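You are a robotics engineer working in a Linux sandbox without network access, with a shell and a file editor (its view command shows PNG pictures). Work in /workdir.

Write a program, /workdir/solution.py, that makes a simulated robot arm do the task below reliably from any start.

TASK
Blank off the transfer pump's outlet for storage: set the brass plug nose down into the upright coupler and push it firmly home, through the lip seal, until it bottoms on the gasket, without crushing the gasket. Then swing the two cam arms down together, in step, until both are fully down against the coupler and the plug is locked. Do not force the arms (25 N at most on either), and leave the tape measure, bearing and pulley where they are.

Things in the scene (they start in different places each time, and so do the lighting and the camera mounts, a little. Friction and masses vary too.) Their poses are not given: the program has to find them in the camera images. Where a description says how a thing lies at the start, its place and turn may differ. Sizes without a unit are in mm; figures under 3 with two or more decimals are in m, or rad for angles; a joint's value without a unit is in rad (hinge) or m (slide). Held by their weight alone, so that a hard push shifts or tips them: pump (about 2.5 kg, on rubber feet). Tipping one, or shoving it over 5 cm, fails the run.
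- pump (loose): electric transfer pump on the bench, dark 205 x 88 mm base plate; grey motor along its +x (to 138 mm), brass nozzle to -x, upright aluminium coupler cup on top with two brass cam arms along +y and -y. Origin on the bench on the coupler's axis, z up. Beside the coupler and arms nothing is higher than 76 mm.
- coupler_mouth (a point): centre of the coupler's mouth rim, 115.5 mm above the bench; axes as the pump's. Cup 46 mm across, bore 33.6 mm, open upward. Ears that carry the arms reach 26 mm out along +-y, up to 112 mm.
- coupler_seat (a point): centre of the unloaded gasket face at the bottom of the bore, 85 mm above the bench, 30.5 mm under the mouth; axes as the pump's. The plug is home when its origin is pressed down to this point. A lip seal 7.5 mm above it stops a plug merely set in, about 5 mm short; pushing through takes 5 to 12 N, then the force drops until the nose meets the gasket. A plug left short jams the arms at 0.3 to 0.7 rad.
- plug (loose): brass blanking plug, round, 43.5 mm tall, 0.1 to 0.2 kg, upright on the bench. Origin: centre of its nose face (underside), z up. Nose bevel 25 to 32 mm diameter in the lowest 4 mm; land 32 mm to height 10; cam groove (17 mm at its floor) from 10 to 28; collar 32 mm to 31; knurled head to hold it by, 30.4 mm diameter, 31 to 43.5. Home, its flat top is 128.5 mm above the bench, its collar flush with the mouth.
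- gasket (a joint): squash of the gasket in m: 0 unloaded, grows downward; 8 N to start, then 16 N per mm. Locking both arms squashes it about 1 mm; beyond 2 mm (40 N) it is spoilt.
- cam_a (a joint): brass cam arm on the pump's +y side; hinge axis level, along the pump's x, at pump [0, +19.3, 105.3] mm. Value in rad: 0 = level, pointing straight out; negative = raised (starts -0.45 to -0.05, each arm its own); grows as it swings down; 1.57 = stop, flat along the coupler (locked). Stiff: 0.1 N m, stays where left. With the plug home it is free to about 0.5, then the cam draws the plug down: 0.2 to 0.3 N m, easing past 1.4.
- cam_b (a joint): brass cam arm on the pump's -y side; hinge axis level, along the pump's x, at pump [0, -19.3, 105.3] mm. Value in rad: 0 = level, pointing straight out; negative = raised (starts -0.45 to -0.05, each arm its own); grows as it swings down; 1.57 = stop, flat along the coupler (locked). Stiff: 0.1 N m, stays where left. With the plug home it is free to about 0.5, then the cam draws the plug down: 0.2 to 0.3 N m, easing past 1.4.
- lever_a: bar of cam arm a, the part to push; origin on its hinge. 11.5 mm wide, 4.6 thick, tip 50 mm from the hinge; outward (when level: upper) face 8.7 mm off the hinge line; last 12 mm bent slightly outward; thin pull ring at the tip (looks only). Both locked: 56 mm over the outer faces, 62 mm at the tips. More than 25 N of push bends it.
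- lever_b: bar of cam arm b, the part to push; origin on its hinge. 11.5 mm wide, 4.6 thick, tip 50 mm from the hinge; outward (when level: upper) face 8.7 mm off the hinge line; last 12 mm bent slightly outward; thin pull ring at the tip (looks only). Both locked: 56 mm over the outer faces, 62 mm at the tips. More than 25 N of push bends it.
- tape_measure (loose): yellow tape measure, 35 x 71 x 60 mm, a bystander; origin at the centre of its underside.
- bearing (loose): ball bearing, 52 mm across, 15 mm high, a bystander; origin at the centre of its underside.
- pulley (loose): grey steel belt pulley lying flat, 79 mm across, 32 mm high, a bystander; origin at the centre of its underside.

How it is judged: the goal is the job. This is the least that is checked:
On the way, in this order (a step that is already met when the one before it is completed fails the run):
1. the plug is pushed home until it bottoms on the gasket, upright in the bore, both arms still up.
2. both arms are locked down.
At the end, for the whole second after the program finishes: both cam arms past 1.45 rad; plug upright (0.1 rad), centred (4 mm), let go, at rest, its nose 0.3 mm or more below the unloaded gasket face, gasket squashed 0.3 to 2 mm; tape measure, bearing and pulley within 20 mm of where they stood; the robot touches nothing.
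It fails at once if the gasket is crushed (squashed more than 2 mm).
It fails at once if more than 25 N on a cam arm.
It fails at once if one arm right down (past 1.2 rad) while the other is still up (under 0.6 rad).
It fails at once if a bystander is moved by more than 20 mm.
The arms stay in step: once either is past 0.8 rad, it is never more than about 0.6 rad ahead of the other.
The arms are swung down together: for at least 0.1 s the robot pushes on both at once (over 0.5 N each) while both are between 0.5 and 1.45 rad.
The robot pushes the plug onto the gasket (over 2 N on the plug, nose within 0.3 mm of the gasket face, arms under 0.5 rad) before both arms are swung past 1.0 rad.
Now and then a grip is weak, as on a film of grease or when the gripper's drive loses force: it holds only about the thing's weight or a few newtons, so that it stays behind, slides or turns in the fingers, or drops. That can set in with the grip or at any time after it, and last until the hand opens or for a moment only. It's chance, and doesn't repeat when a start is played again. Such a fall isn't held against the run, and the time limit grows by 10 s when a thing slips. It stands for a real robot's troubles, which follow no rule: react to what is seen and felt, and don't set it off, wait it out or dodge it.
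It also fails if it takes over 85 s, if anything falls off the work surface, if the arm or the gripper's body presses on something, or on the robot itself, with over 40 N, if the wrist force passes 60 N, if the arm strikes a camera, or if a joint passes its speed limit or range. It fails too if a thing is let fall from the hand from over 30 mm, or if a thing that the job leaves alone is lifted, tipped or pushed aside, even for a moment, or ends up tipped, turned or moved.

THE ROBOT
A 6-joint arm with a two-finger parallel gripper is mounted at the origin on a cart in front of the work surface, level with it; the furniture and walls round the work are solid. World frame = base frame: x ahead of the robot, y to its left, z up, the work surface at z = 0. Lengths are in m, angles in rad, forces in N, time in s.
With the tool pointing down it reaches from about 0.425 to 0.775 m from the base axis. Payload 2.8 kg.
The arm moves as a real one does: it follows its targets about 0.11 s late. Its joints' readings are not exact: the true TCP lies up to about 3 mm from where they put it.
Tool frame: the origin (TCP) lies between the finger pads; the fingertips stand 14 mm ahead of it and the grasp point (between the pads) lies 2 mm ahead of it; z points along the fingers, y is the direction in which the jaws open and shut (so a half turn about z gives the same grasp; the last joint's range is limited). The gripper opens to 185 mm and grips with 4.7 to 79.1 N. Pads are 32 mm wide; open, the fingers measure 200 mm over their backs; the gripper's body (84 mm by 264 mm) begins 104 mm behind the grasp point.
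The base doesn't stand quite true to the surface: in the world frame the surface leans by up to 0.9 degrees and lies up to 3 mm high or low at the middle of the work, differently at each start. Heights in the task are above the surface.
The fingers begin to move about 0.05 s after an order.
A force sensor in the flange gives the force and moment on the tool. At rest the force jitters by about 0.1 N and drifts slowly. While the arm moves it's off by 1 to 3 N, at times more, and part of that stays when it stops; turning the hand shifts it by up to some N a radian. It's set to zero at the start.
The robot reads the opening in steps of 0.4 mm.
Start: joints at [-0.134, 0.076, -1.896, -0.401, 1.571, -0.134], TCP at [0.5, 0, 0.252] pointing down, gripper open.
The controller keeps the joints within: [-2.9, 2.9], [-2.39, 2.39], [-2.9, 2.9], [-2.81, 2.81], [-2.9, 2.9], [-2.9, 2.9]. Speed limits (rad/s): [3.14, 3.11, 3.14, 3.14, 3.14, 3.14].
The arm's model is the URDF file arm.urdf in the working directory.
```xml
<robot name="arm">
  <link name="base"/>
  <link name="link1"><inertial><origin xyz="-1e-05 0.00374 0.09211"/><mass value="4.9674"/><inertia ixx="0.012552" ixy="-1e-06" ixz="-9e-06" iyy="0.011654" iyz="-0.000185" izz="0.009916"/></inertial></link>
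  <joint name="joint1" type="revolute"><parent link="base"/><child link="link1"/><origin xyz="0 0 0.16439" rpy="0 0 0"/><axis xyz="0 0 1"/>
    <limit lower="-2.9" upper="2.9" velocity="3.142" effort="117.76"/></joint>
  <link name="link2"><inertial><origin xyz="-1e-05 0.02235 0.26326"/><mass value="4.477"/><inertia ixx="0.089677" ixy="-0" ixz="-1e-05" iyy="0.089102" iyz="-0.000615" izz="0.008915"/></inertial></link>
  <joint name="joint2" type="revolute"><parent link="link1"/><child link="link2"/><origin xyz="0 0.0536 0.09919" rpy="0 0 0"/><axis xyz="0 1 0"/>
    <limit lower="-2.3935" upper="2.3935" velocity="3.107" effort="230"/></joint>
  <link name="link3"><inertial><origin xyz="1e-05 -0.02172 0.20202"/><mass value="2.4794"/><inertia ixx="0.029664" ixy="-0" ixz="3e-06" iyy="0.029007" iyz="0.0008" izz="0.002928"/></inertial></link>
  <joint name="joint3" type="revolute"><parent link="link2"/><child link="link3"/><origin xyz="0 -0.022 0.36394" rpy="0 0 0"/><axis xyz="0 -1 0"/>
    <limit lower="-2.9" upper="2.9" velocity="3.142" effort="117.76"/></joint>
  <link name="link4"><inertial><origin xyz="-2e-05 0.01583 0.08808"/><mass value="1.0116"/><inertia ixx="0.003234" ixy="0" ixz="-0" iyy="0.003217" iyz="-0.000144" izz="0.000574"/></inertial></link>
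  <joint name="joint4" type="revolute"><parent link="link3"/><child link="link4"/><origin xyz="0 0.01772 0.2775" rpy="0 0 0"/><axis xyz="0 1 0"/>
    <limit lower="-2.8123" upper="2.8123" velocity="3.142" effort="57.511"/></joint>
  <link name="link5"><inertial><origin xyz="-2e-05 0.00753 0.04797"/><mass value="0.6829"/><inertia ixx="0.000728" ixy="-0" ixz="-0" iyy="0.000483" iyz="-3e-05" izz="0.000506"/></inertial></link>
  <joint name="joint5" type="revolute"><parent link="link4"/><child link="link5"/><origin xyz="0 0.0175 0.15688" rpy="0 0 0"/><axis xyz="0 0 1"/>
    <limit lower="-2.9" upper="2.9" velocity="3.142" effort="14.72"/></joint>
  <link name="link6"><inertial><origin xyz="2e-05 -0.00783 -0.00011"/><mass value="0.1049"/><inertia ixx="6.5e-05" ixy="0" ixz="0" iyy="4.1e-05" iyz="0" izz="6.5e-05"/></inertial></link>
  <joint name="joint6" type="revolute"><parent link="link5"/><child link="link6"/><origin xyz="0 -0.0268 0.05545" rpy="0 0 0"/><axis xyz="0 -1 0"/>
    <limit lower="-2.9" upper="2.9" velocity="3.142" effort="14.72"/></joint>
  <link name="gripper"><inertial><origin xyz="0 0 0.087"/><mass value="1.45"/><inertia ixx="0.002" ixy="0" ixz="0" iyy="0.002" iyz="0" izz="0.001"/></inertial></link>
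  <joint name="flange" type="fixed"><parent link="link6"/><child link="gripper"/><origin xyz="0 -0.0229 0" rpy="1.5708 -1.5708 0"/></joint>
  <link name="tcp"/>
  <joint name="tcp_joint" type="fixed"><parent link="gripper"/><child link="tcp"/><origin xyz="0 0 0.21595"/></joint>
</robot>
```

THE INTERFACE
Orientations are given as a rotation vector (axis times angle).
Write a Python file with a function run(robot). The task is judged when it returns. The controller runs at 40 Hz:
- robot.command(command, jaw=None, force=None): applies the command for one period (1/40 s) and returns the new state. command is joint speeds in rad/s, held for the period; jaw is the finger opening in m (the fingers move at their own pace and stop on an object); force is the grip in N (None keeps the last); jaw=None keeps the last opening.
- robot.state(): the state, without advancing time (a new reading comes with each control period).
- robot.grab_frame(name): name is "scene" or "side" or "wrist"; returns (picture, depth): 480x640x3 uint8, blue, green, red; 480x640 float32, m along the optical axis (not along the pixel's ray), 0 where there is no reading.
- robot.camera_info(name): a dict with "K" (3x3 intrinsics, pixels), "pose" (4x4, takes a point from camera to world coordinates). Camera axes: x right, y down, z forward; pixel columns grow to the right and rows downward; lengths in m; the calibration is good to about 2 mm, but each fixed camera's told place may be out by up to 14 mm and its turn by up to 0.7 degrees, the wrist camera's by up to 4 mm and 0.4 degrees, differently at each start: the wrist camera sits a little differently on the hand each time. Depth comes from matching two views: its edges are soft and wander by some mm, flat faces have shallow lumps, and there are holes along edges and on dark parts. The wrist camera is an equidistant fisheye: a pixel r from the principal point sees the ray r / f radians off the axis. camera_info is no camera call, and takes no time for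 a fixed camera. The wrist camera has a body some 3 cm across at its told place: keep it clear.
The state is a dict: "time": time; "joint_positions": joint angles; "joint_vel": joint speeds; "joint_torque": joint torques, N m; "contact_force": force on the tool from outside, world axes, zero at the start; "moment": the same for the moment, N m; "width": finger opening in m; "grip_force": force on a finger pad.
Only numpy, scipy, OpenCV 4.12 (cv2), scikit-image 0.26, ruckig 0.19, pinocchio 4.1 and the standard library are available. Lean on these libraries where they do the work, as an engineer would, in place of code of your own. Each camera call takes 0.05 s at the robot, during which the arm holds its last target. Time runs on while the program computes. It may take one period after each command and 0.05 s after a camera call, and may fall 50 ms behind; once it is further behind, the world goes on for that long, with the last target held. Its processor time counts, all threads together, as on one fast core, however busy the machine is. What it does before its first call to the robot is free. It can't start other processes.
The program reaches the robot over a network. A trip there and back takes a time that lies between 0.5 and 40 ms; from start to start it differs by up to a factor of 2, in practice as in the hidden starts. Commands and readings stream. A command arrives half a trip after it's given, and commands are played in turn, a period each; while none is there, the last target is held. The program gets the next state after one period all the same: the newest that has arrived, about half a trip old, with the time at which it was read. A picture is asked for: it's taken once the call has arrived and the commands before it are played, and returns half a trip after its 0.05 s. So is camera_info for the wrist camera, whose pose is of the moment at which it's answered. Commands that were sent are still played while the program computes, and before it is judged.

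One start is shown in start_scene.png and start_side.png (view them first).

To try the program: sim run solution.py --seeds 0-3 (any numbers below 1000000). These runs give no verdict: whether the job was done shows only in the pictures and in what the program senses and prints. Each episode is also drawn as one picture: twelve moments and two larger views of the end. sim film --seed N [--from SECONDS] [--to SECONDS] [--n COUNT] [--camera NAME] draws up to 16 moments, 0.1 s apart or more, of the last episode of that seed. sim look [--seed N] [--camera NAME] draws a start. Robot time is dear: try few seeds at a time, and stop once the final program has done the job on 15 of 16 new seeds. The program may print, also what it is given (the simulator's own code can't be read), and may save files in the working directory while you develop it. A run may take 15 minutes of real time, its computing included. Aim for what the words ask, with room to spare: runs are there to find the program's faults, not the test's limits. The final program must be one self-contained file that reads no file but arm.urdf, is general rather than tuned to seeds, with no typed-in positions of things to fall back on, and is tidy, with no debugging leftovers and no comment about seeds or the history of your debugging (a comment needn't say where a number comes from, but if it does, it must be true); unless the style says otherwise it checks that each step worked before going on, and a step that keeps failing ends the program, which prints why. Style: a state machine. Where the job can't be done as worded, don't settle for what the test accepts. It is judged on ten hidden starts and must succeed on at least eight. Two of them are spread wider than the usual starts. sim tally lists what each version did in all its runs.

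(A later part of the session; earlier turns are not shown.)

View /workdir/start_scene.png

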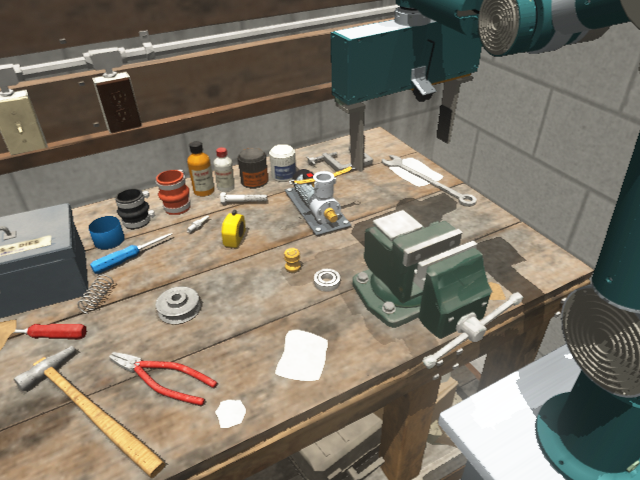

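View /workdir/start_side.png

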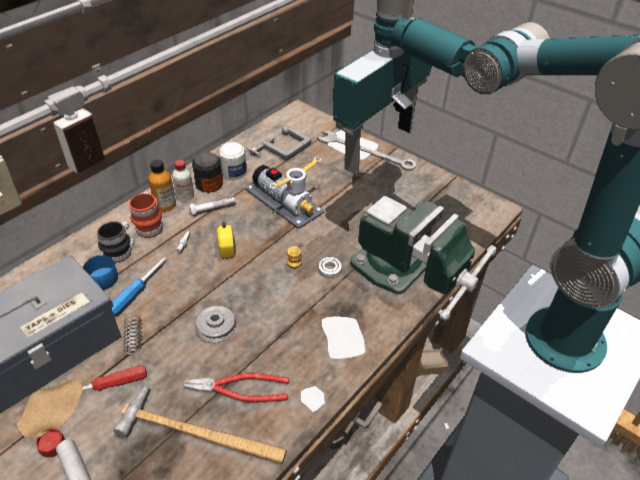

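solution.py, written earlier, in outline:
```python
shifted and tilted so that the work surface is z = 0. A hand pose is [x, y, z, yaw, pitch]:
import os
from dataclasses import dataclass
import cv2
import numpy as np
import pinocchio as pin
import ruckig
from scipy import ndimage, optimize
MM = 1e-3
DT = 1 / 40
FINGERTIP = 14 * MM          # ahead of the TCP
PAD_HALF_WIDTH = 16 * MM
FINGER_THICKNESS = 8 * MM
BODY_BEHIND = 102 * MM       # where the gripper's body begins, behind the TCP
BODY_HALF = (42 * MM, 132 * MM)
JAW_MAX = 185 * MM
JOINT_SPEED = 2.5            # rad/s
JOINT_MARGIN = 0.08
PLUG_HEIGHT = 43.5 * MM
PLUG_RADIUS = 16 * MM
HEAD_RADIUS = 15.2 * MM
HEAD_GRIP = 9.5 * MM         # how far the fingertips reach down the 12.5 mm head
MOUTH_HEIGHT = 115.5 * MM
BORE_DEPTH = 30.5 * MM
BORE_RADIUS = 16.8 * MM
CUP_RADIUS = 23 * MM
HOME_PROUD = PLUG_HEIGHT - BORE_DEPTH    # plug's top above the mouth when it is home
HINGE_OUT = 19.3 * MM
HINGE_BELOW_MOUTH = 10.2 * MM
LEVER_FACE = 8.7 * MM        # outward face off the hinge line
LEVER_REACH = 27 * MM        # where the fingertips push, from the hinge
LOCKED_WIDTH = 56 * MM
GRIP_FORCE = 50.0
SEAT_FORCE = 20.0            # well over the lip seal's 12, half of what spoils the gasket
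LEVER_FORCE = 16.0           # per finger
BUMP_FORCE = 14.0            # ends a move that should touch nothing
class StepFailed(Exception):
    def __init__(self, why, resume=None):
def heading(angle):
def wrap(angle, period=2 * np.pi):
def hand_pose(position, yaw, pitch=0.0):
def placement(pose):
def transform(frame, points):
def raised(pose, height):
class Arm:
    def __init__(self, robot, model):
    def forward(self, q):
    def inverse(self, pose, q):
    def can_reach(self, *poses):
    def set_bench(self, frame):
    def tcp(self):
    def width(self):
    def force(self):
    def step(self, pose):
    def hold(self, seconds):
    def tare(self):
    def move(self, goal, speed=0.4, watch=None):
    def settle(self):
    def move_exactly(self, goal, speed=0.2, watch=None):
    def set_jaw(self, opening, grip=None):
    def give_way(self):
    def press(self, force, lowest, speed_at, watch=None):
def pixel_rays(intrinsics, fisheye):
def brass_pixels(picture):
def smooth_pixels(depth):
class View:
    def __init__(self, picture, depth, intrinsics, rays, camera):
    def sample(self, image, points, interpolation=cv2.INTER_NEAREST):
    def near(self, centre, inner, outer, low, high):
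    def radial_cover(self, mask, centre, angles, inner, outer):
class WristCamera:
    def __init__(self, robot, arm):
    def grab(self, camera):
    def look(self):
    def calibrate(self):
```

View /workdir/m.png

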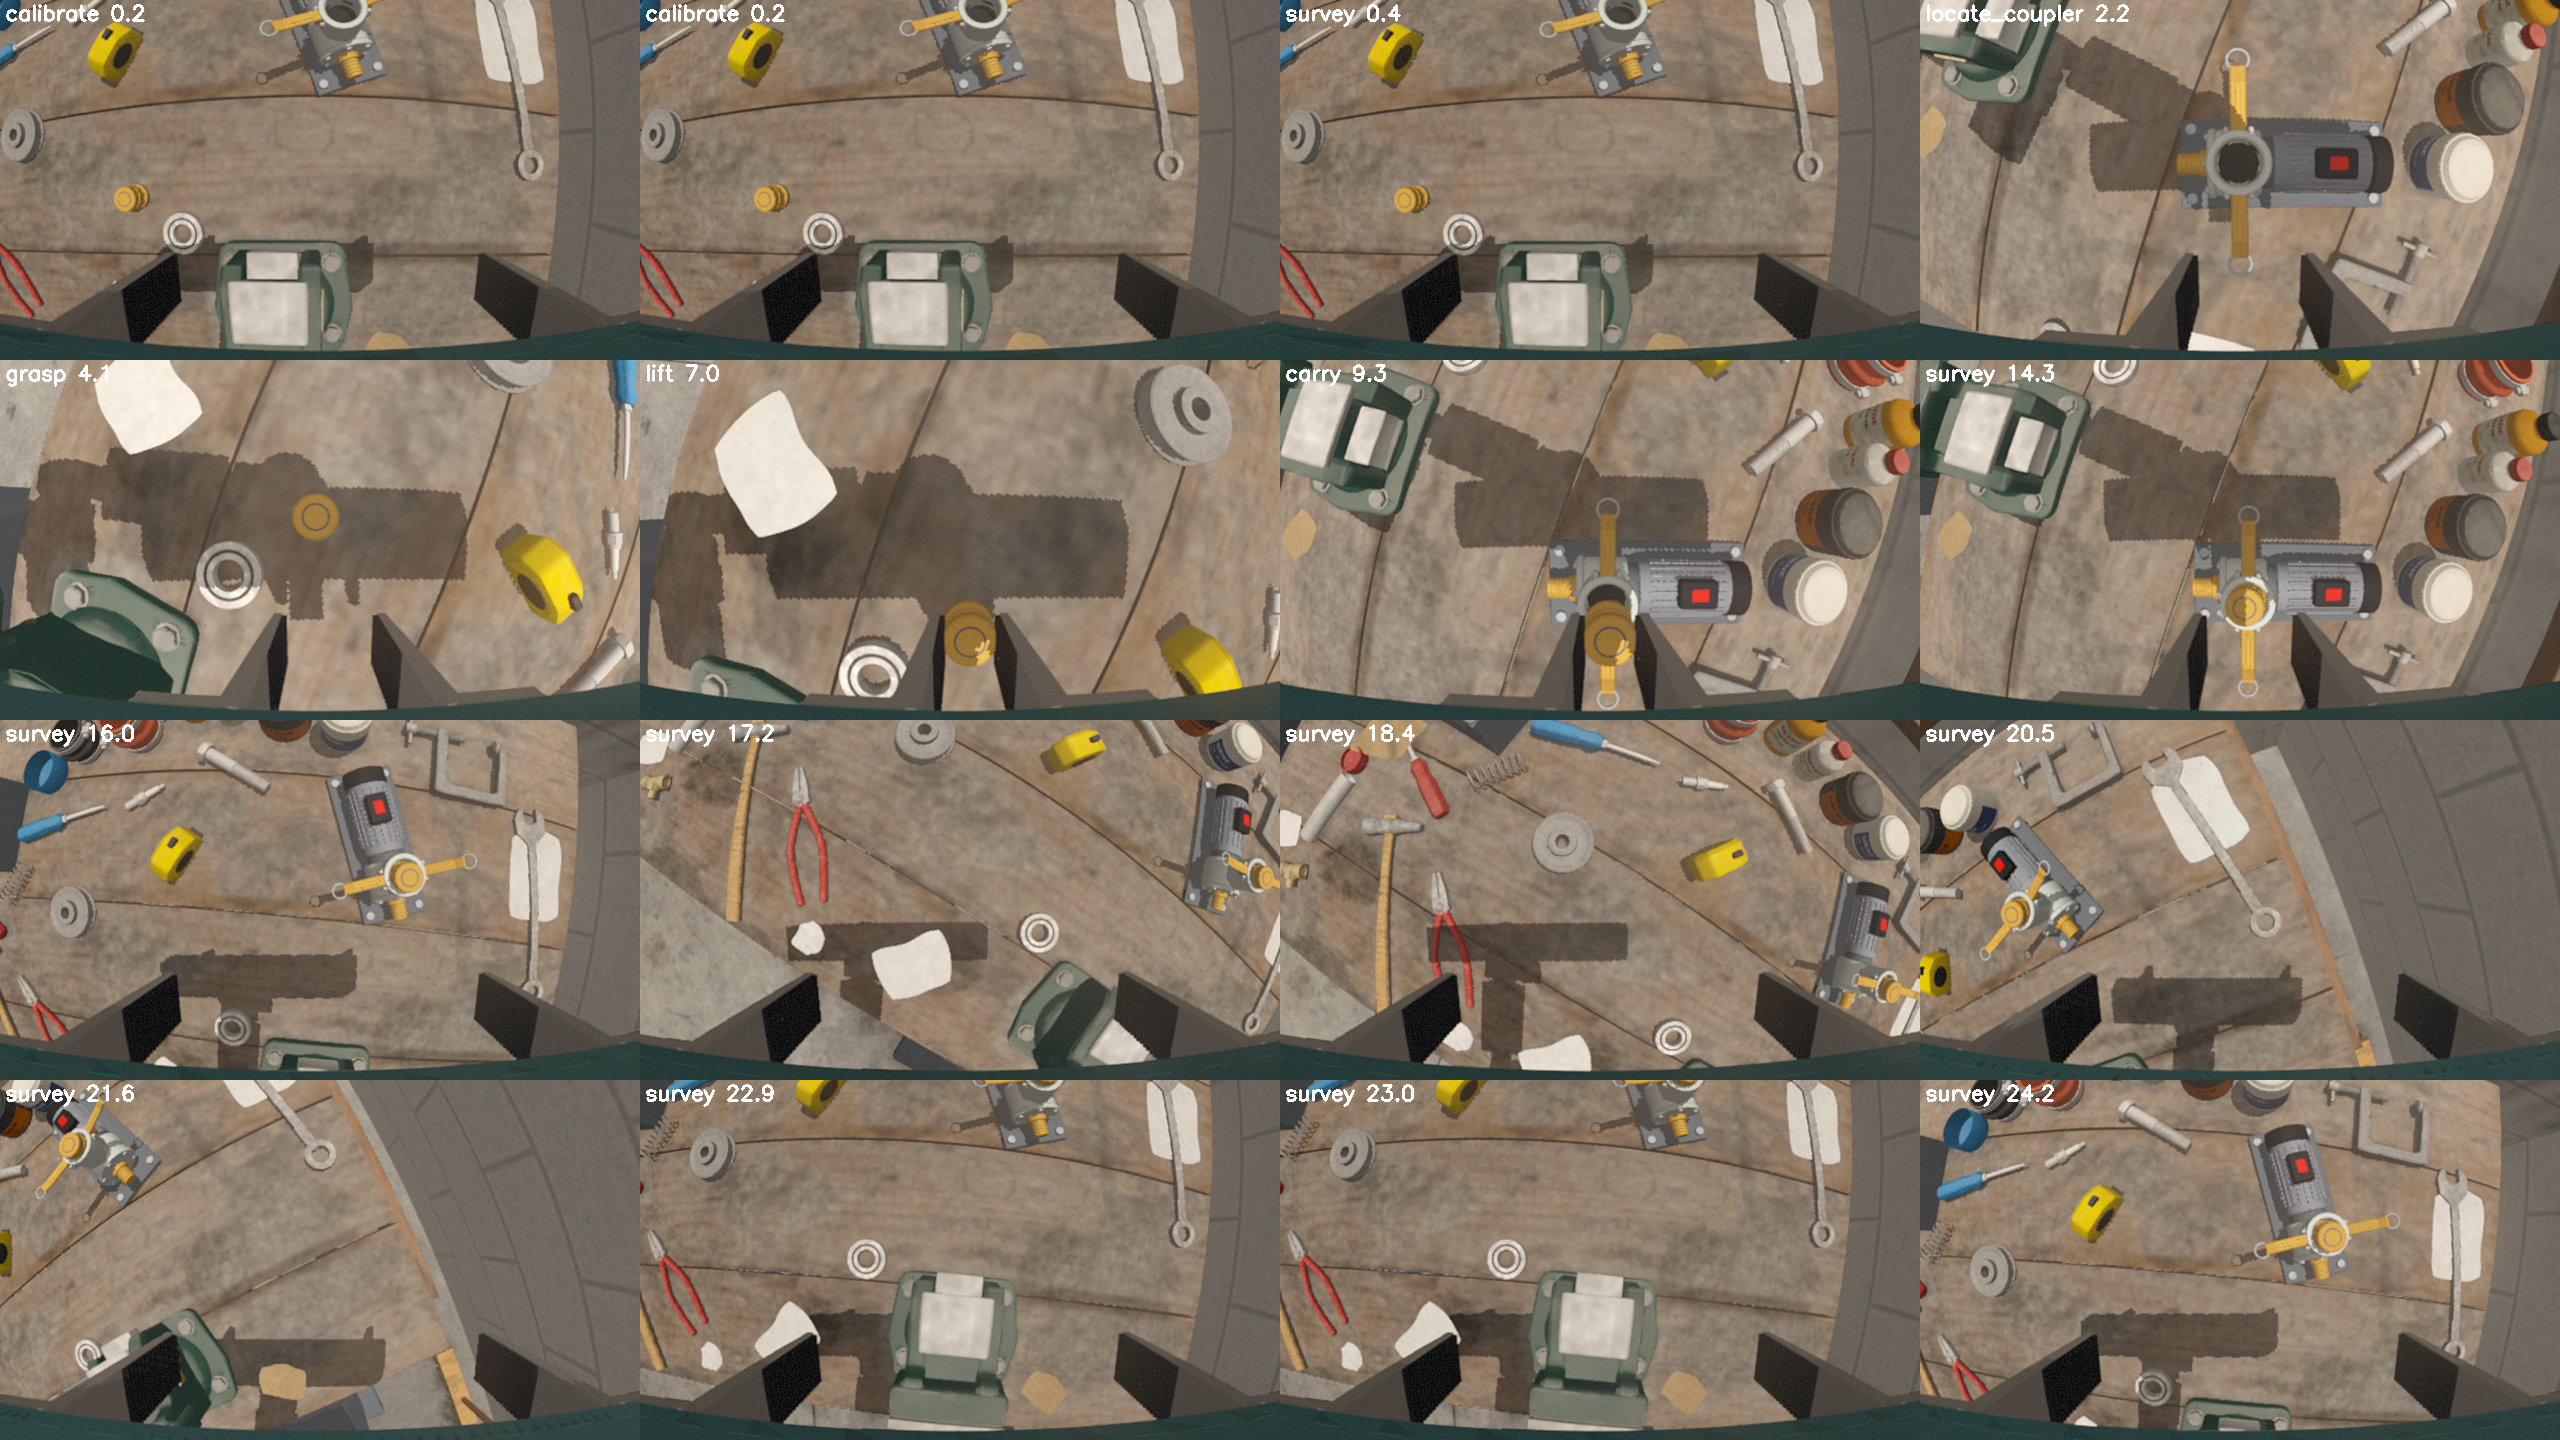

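```bash
cd /workdir; cat > dev/ld.py <<'E'
import sys;sys.path.insert(0,'/workdir')
from solution import *
import pickle,glob
np.set_printoptions(precision=4,suppress=True,linewidth=150)
model=pin.buildModelFromUrdf('/workdir/arm.urdf')
def load(f):
    log,frames,K=pickle.load(open(f,'rb'));rays=pixel_rays(K,True);out=[]
    for tag,im,dep,st,B,M in frames:
        class R:
            def state(s):return st
            def grab_frame(s,n):return im,dep
            def camera_info(s,n):return dict(K=K,pose=np.eye(4))
        a=Arm(R(),model);a.bench=pin.SE3(B);c=WristCamera(R(),a);c.mount=pin.SE3(M)
        out.append((tag,c.look(),a.tcp))
    return out
E
cat > dev/o2.py <<'E'
from ld import *
V=load('dev/r_14644238.pkl');ims=[]
for i in (4,5,6):
    tag,v,T=V[i];g=T.act(np.array([0,0,.0045])) if i>4 else np.array([.5303,.2381,.0435])
    r=measure_plug_top(v,g);print(r,T.actInv(r[0]))
    u=np.linspace(-.03,.03,600);P=g+u[:,None,None]*-T.rotation[:,0]+u[None,:,None]*T.rotation[:,1]
    a=v.sample(v.picture,P,1).astype('u1');b=cv2.cvtColor((v.sample(v.brass,P)*255).astype('u1'),8);h=cv2.applyColorMap(np.clip((v.sample(v.height,P)-g[2]+.01)/.015*255,0,255).astype('u1'),20)
    for x in(a,b,h):cv2.circle(x,(300,300),152,(0,0,255))
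    ims.append(np.hstack([a,b,h]))
cv2.imwrite('m.png',np.vstack(ims))
E
python dev/o2.py
cat > dev/sysid.py <<'E'
import sys,pickle;sys.path.insert(0,'/workdir')
from solution import *
def run(robot):
    a=Arm(robot,pin.buildModelFromUrdf('/workdir/arm.urdf'));L=[]
    a.move(hand_pose([.7,0,.26],1.6))
    def go(v,t):
        for i in range(int(t*40)):
            a.step(a.pose+[*(np.array(v)*MM*DT),0,0]);s=a.state
            L.append([s['time'],*a.q,*s['joint_positions'],*s['joint_torque'],*a.pose[:3],*a.tcp.translation,*a.force])
    go([0,0,0],1.5);go([0,0,-7],2.5);go([0,0,-3],2);go([0,0,-1],2);go([0,0,0],1);go([2,0,0],2);go([-2,0,0],2);go([0,2,0],1);go([0,-2,0],1);go([0,0,5],1.5);go([0,0,-5],2)
    np.save('/workdir/dev/sysid.npy',L)
E
sim run dev/sysid.py --seeds 1; python -c "import matplotlib"
```

View /workdir/m.png

```text
(array([0.5302, 0.2385, 0.0434]), np.float64(0.007591854497488113)) [ 0.0709 -0.0083  0.0521]
(array([0.5287, 0.2411, 0.0563]), np.float64(0.019265119235520326)) [ 0.0042 -0.0004  0.0044]
(array([ 0.7139, -0.0173,  0.1841]), np.float64(0.020875546770818234)) [ 0.004  -0.0004  0.0045]
seed 1: ran (21.01 s)
  peaks (forces smoothed over 0.04 s; joint_speed as a share of its limit): {'wrist_N': 1.61, 'joint_speed': 0.62}
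seed 1 drawn, picture: /workdir/pics/film_7_1.png
1 run
Traceback (most recent call last):
  File "<string>", line 1, in <module>
    import matplotlib
ModuleNotFoundError: No module named 'matplotlib'
```

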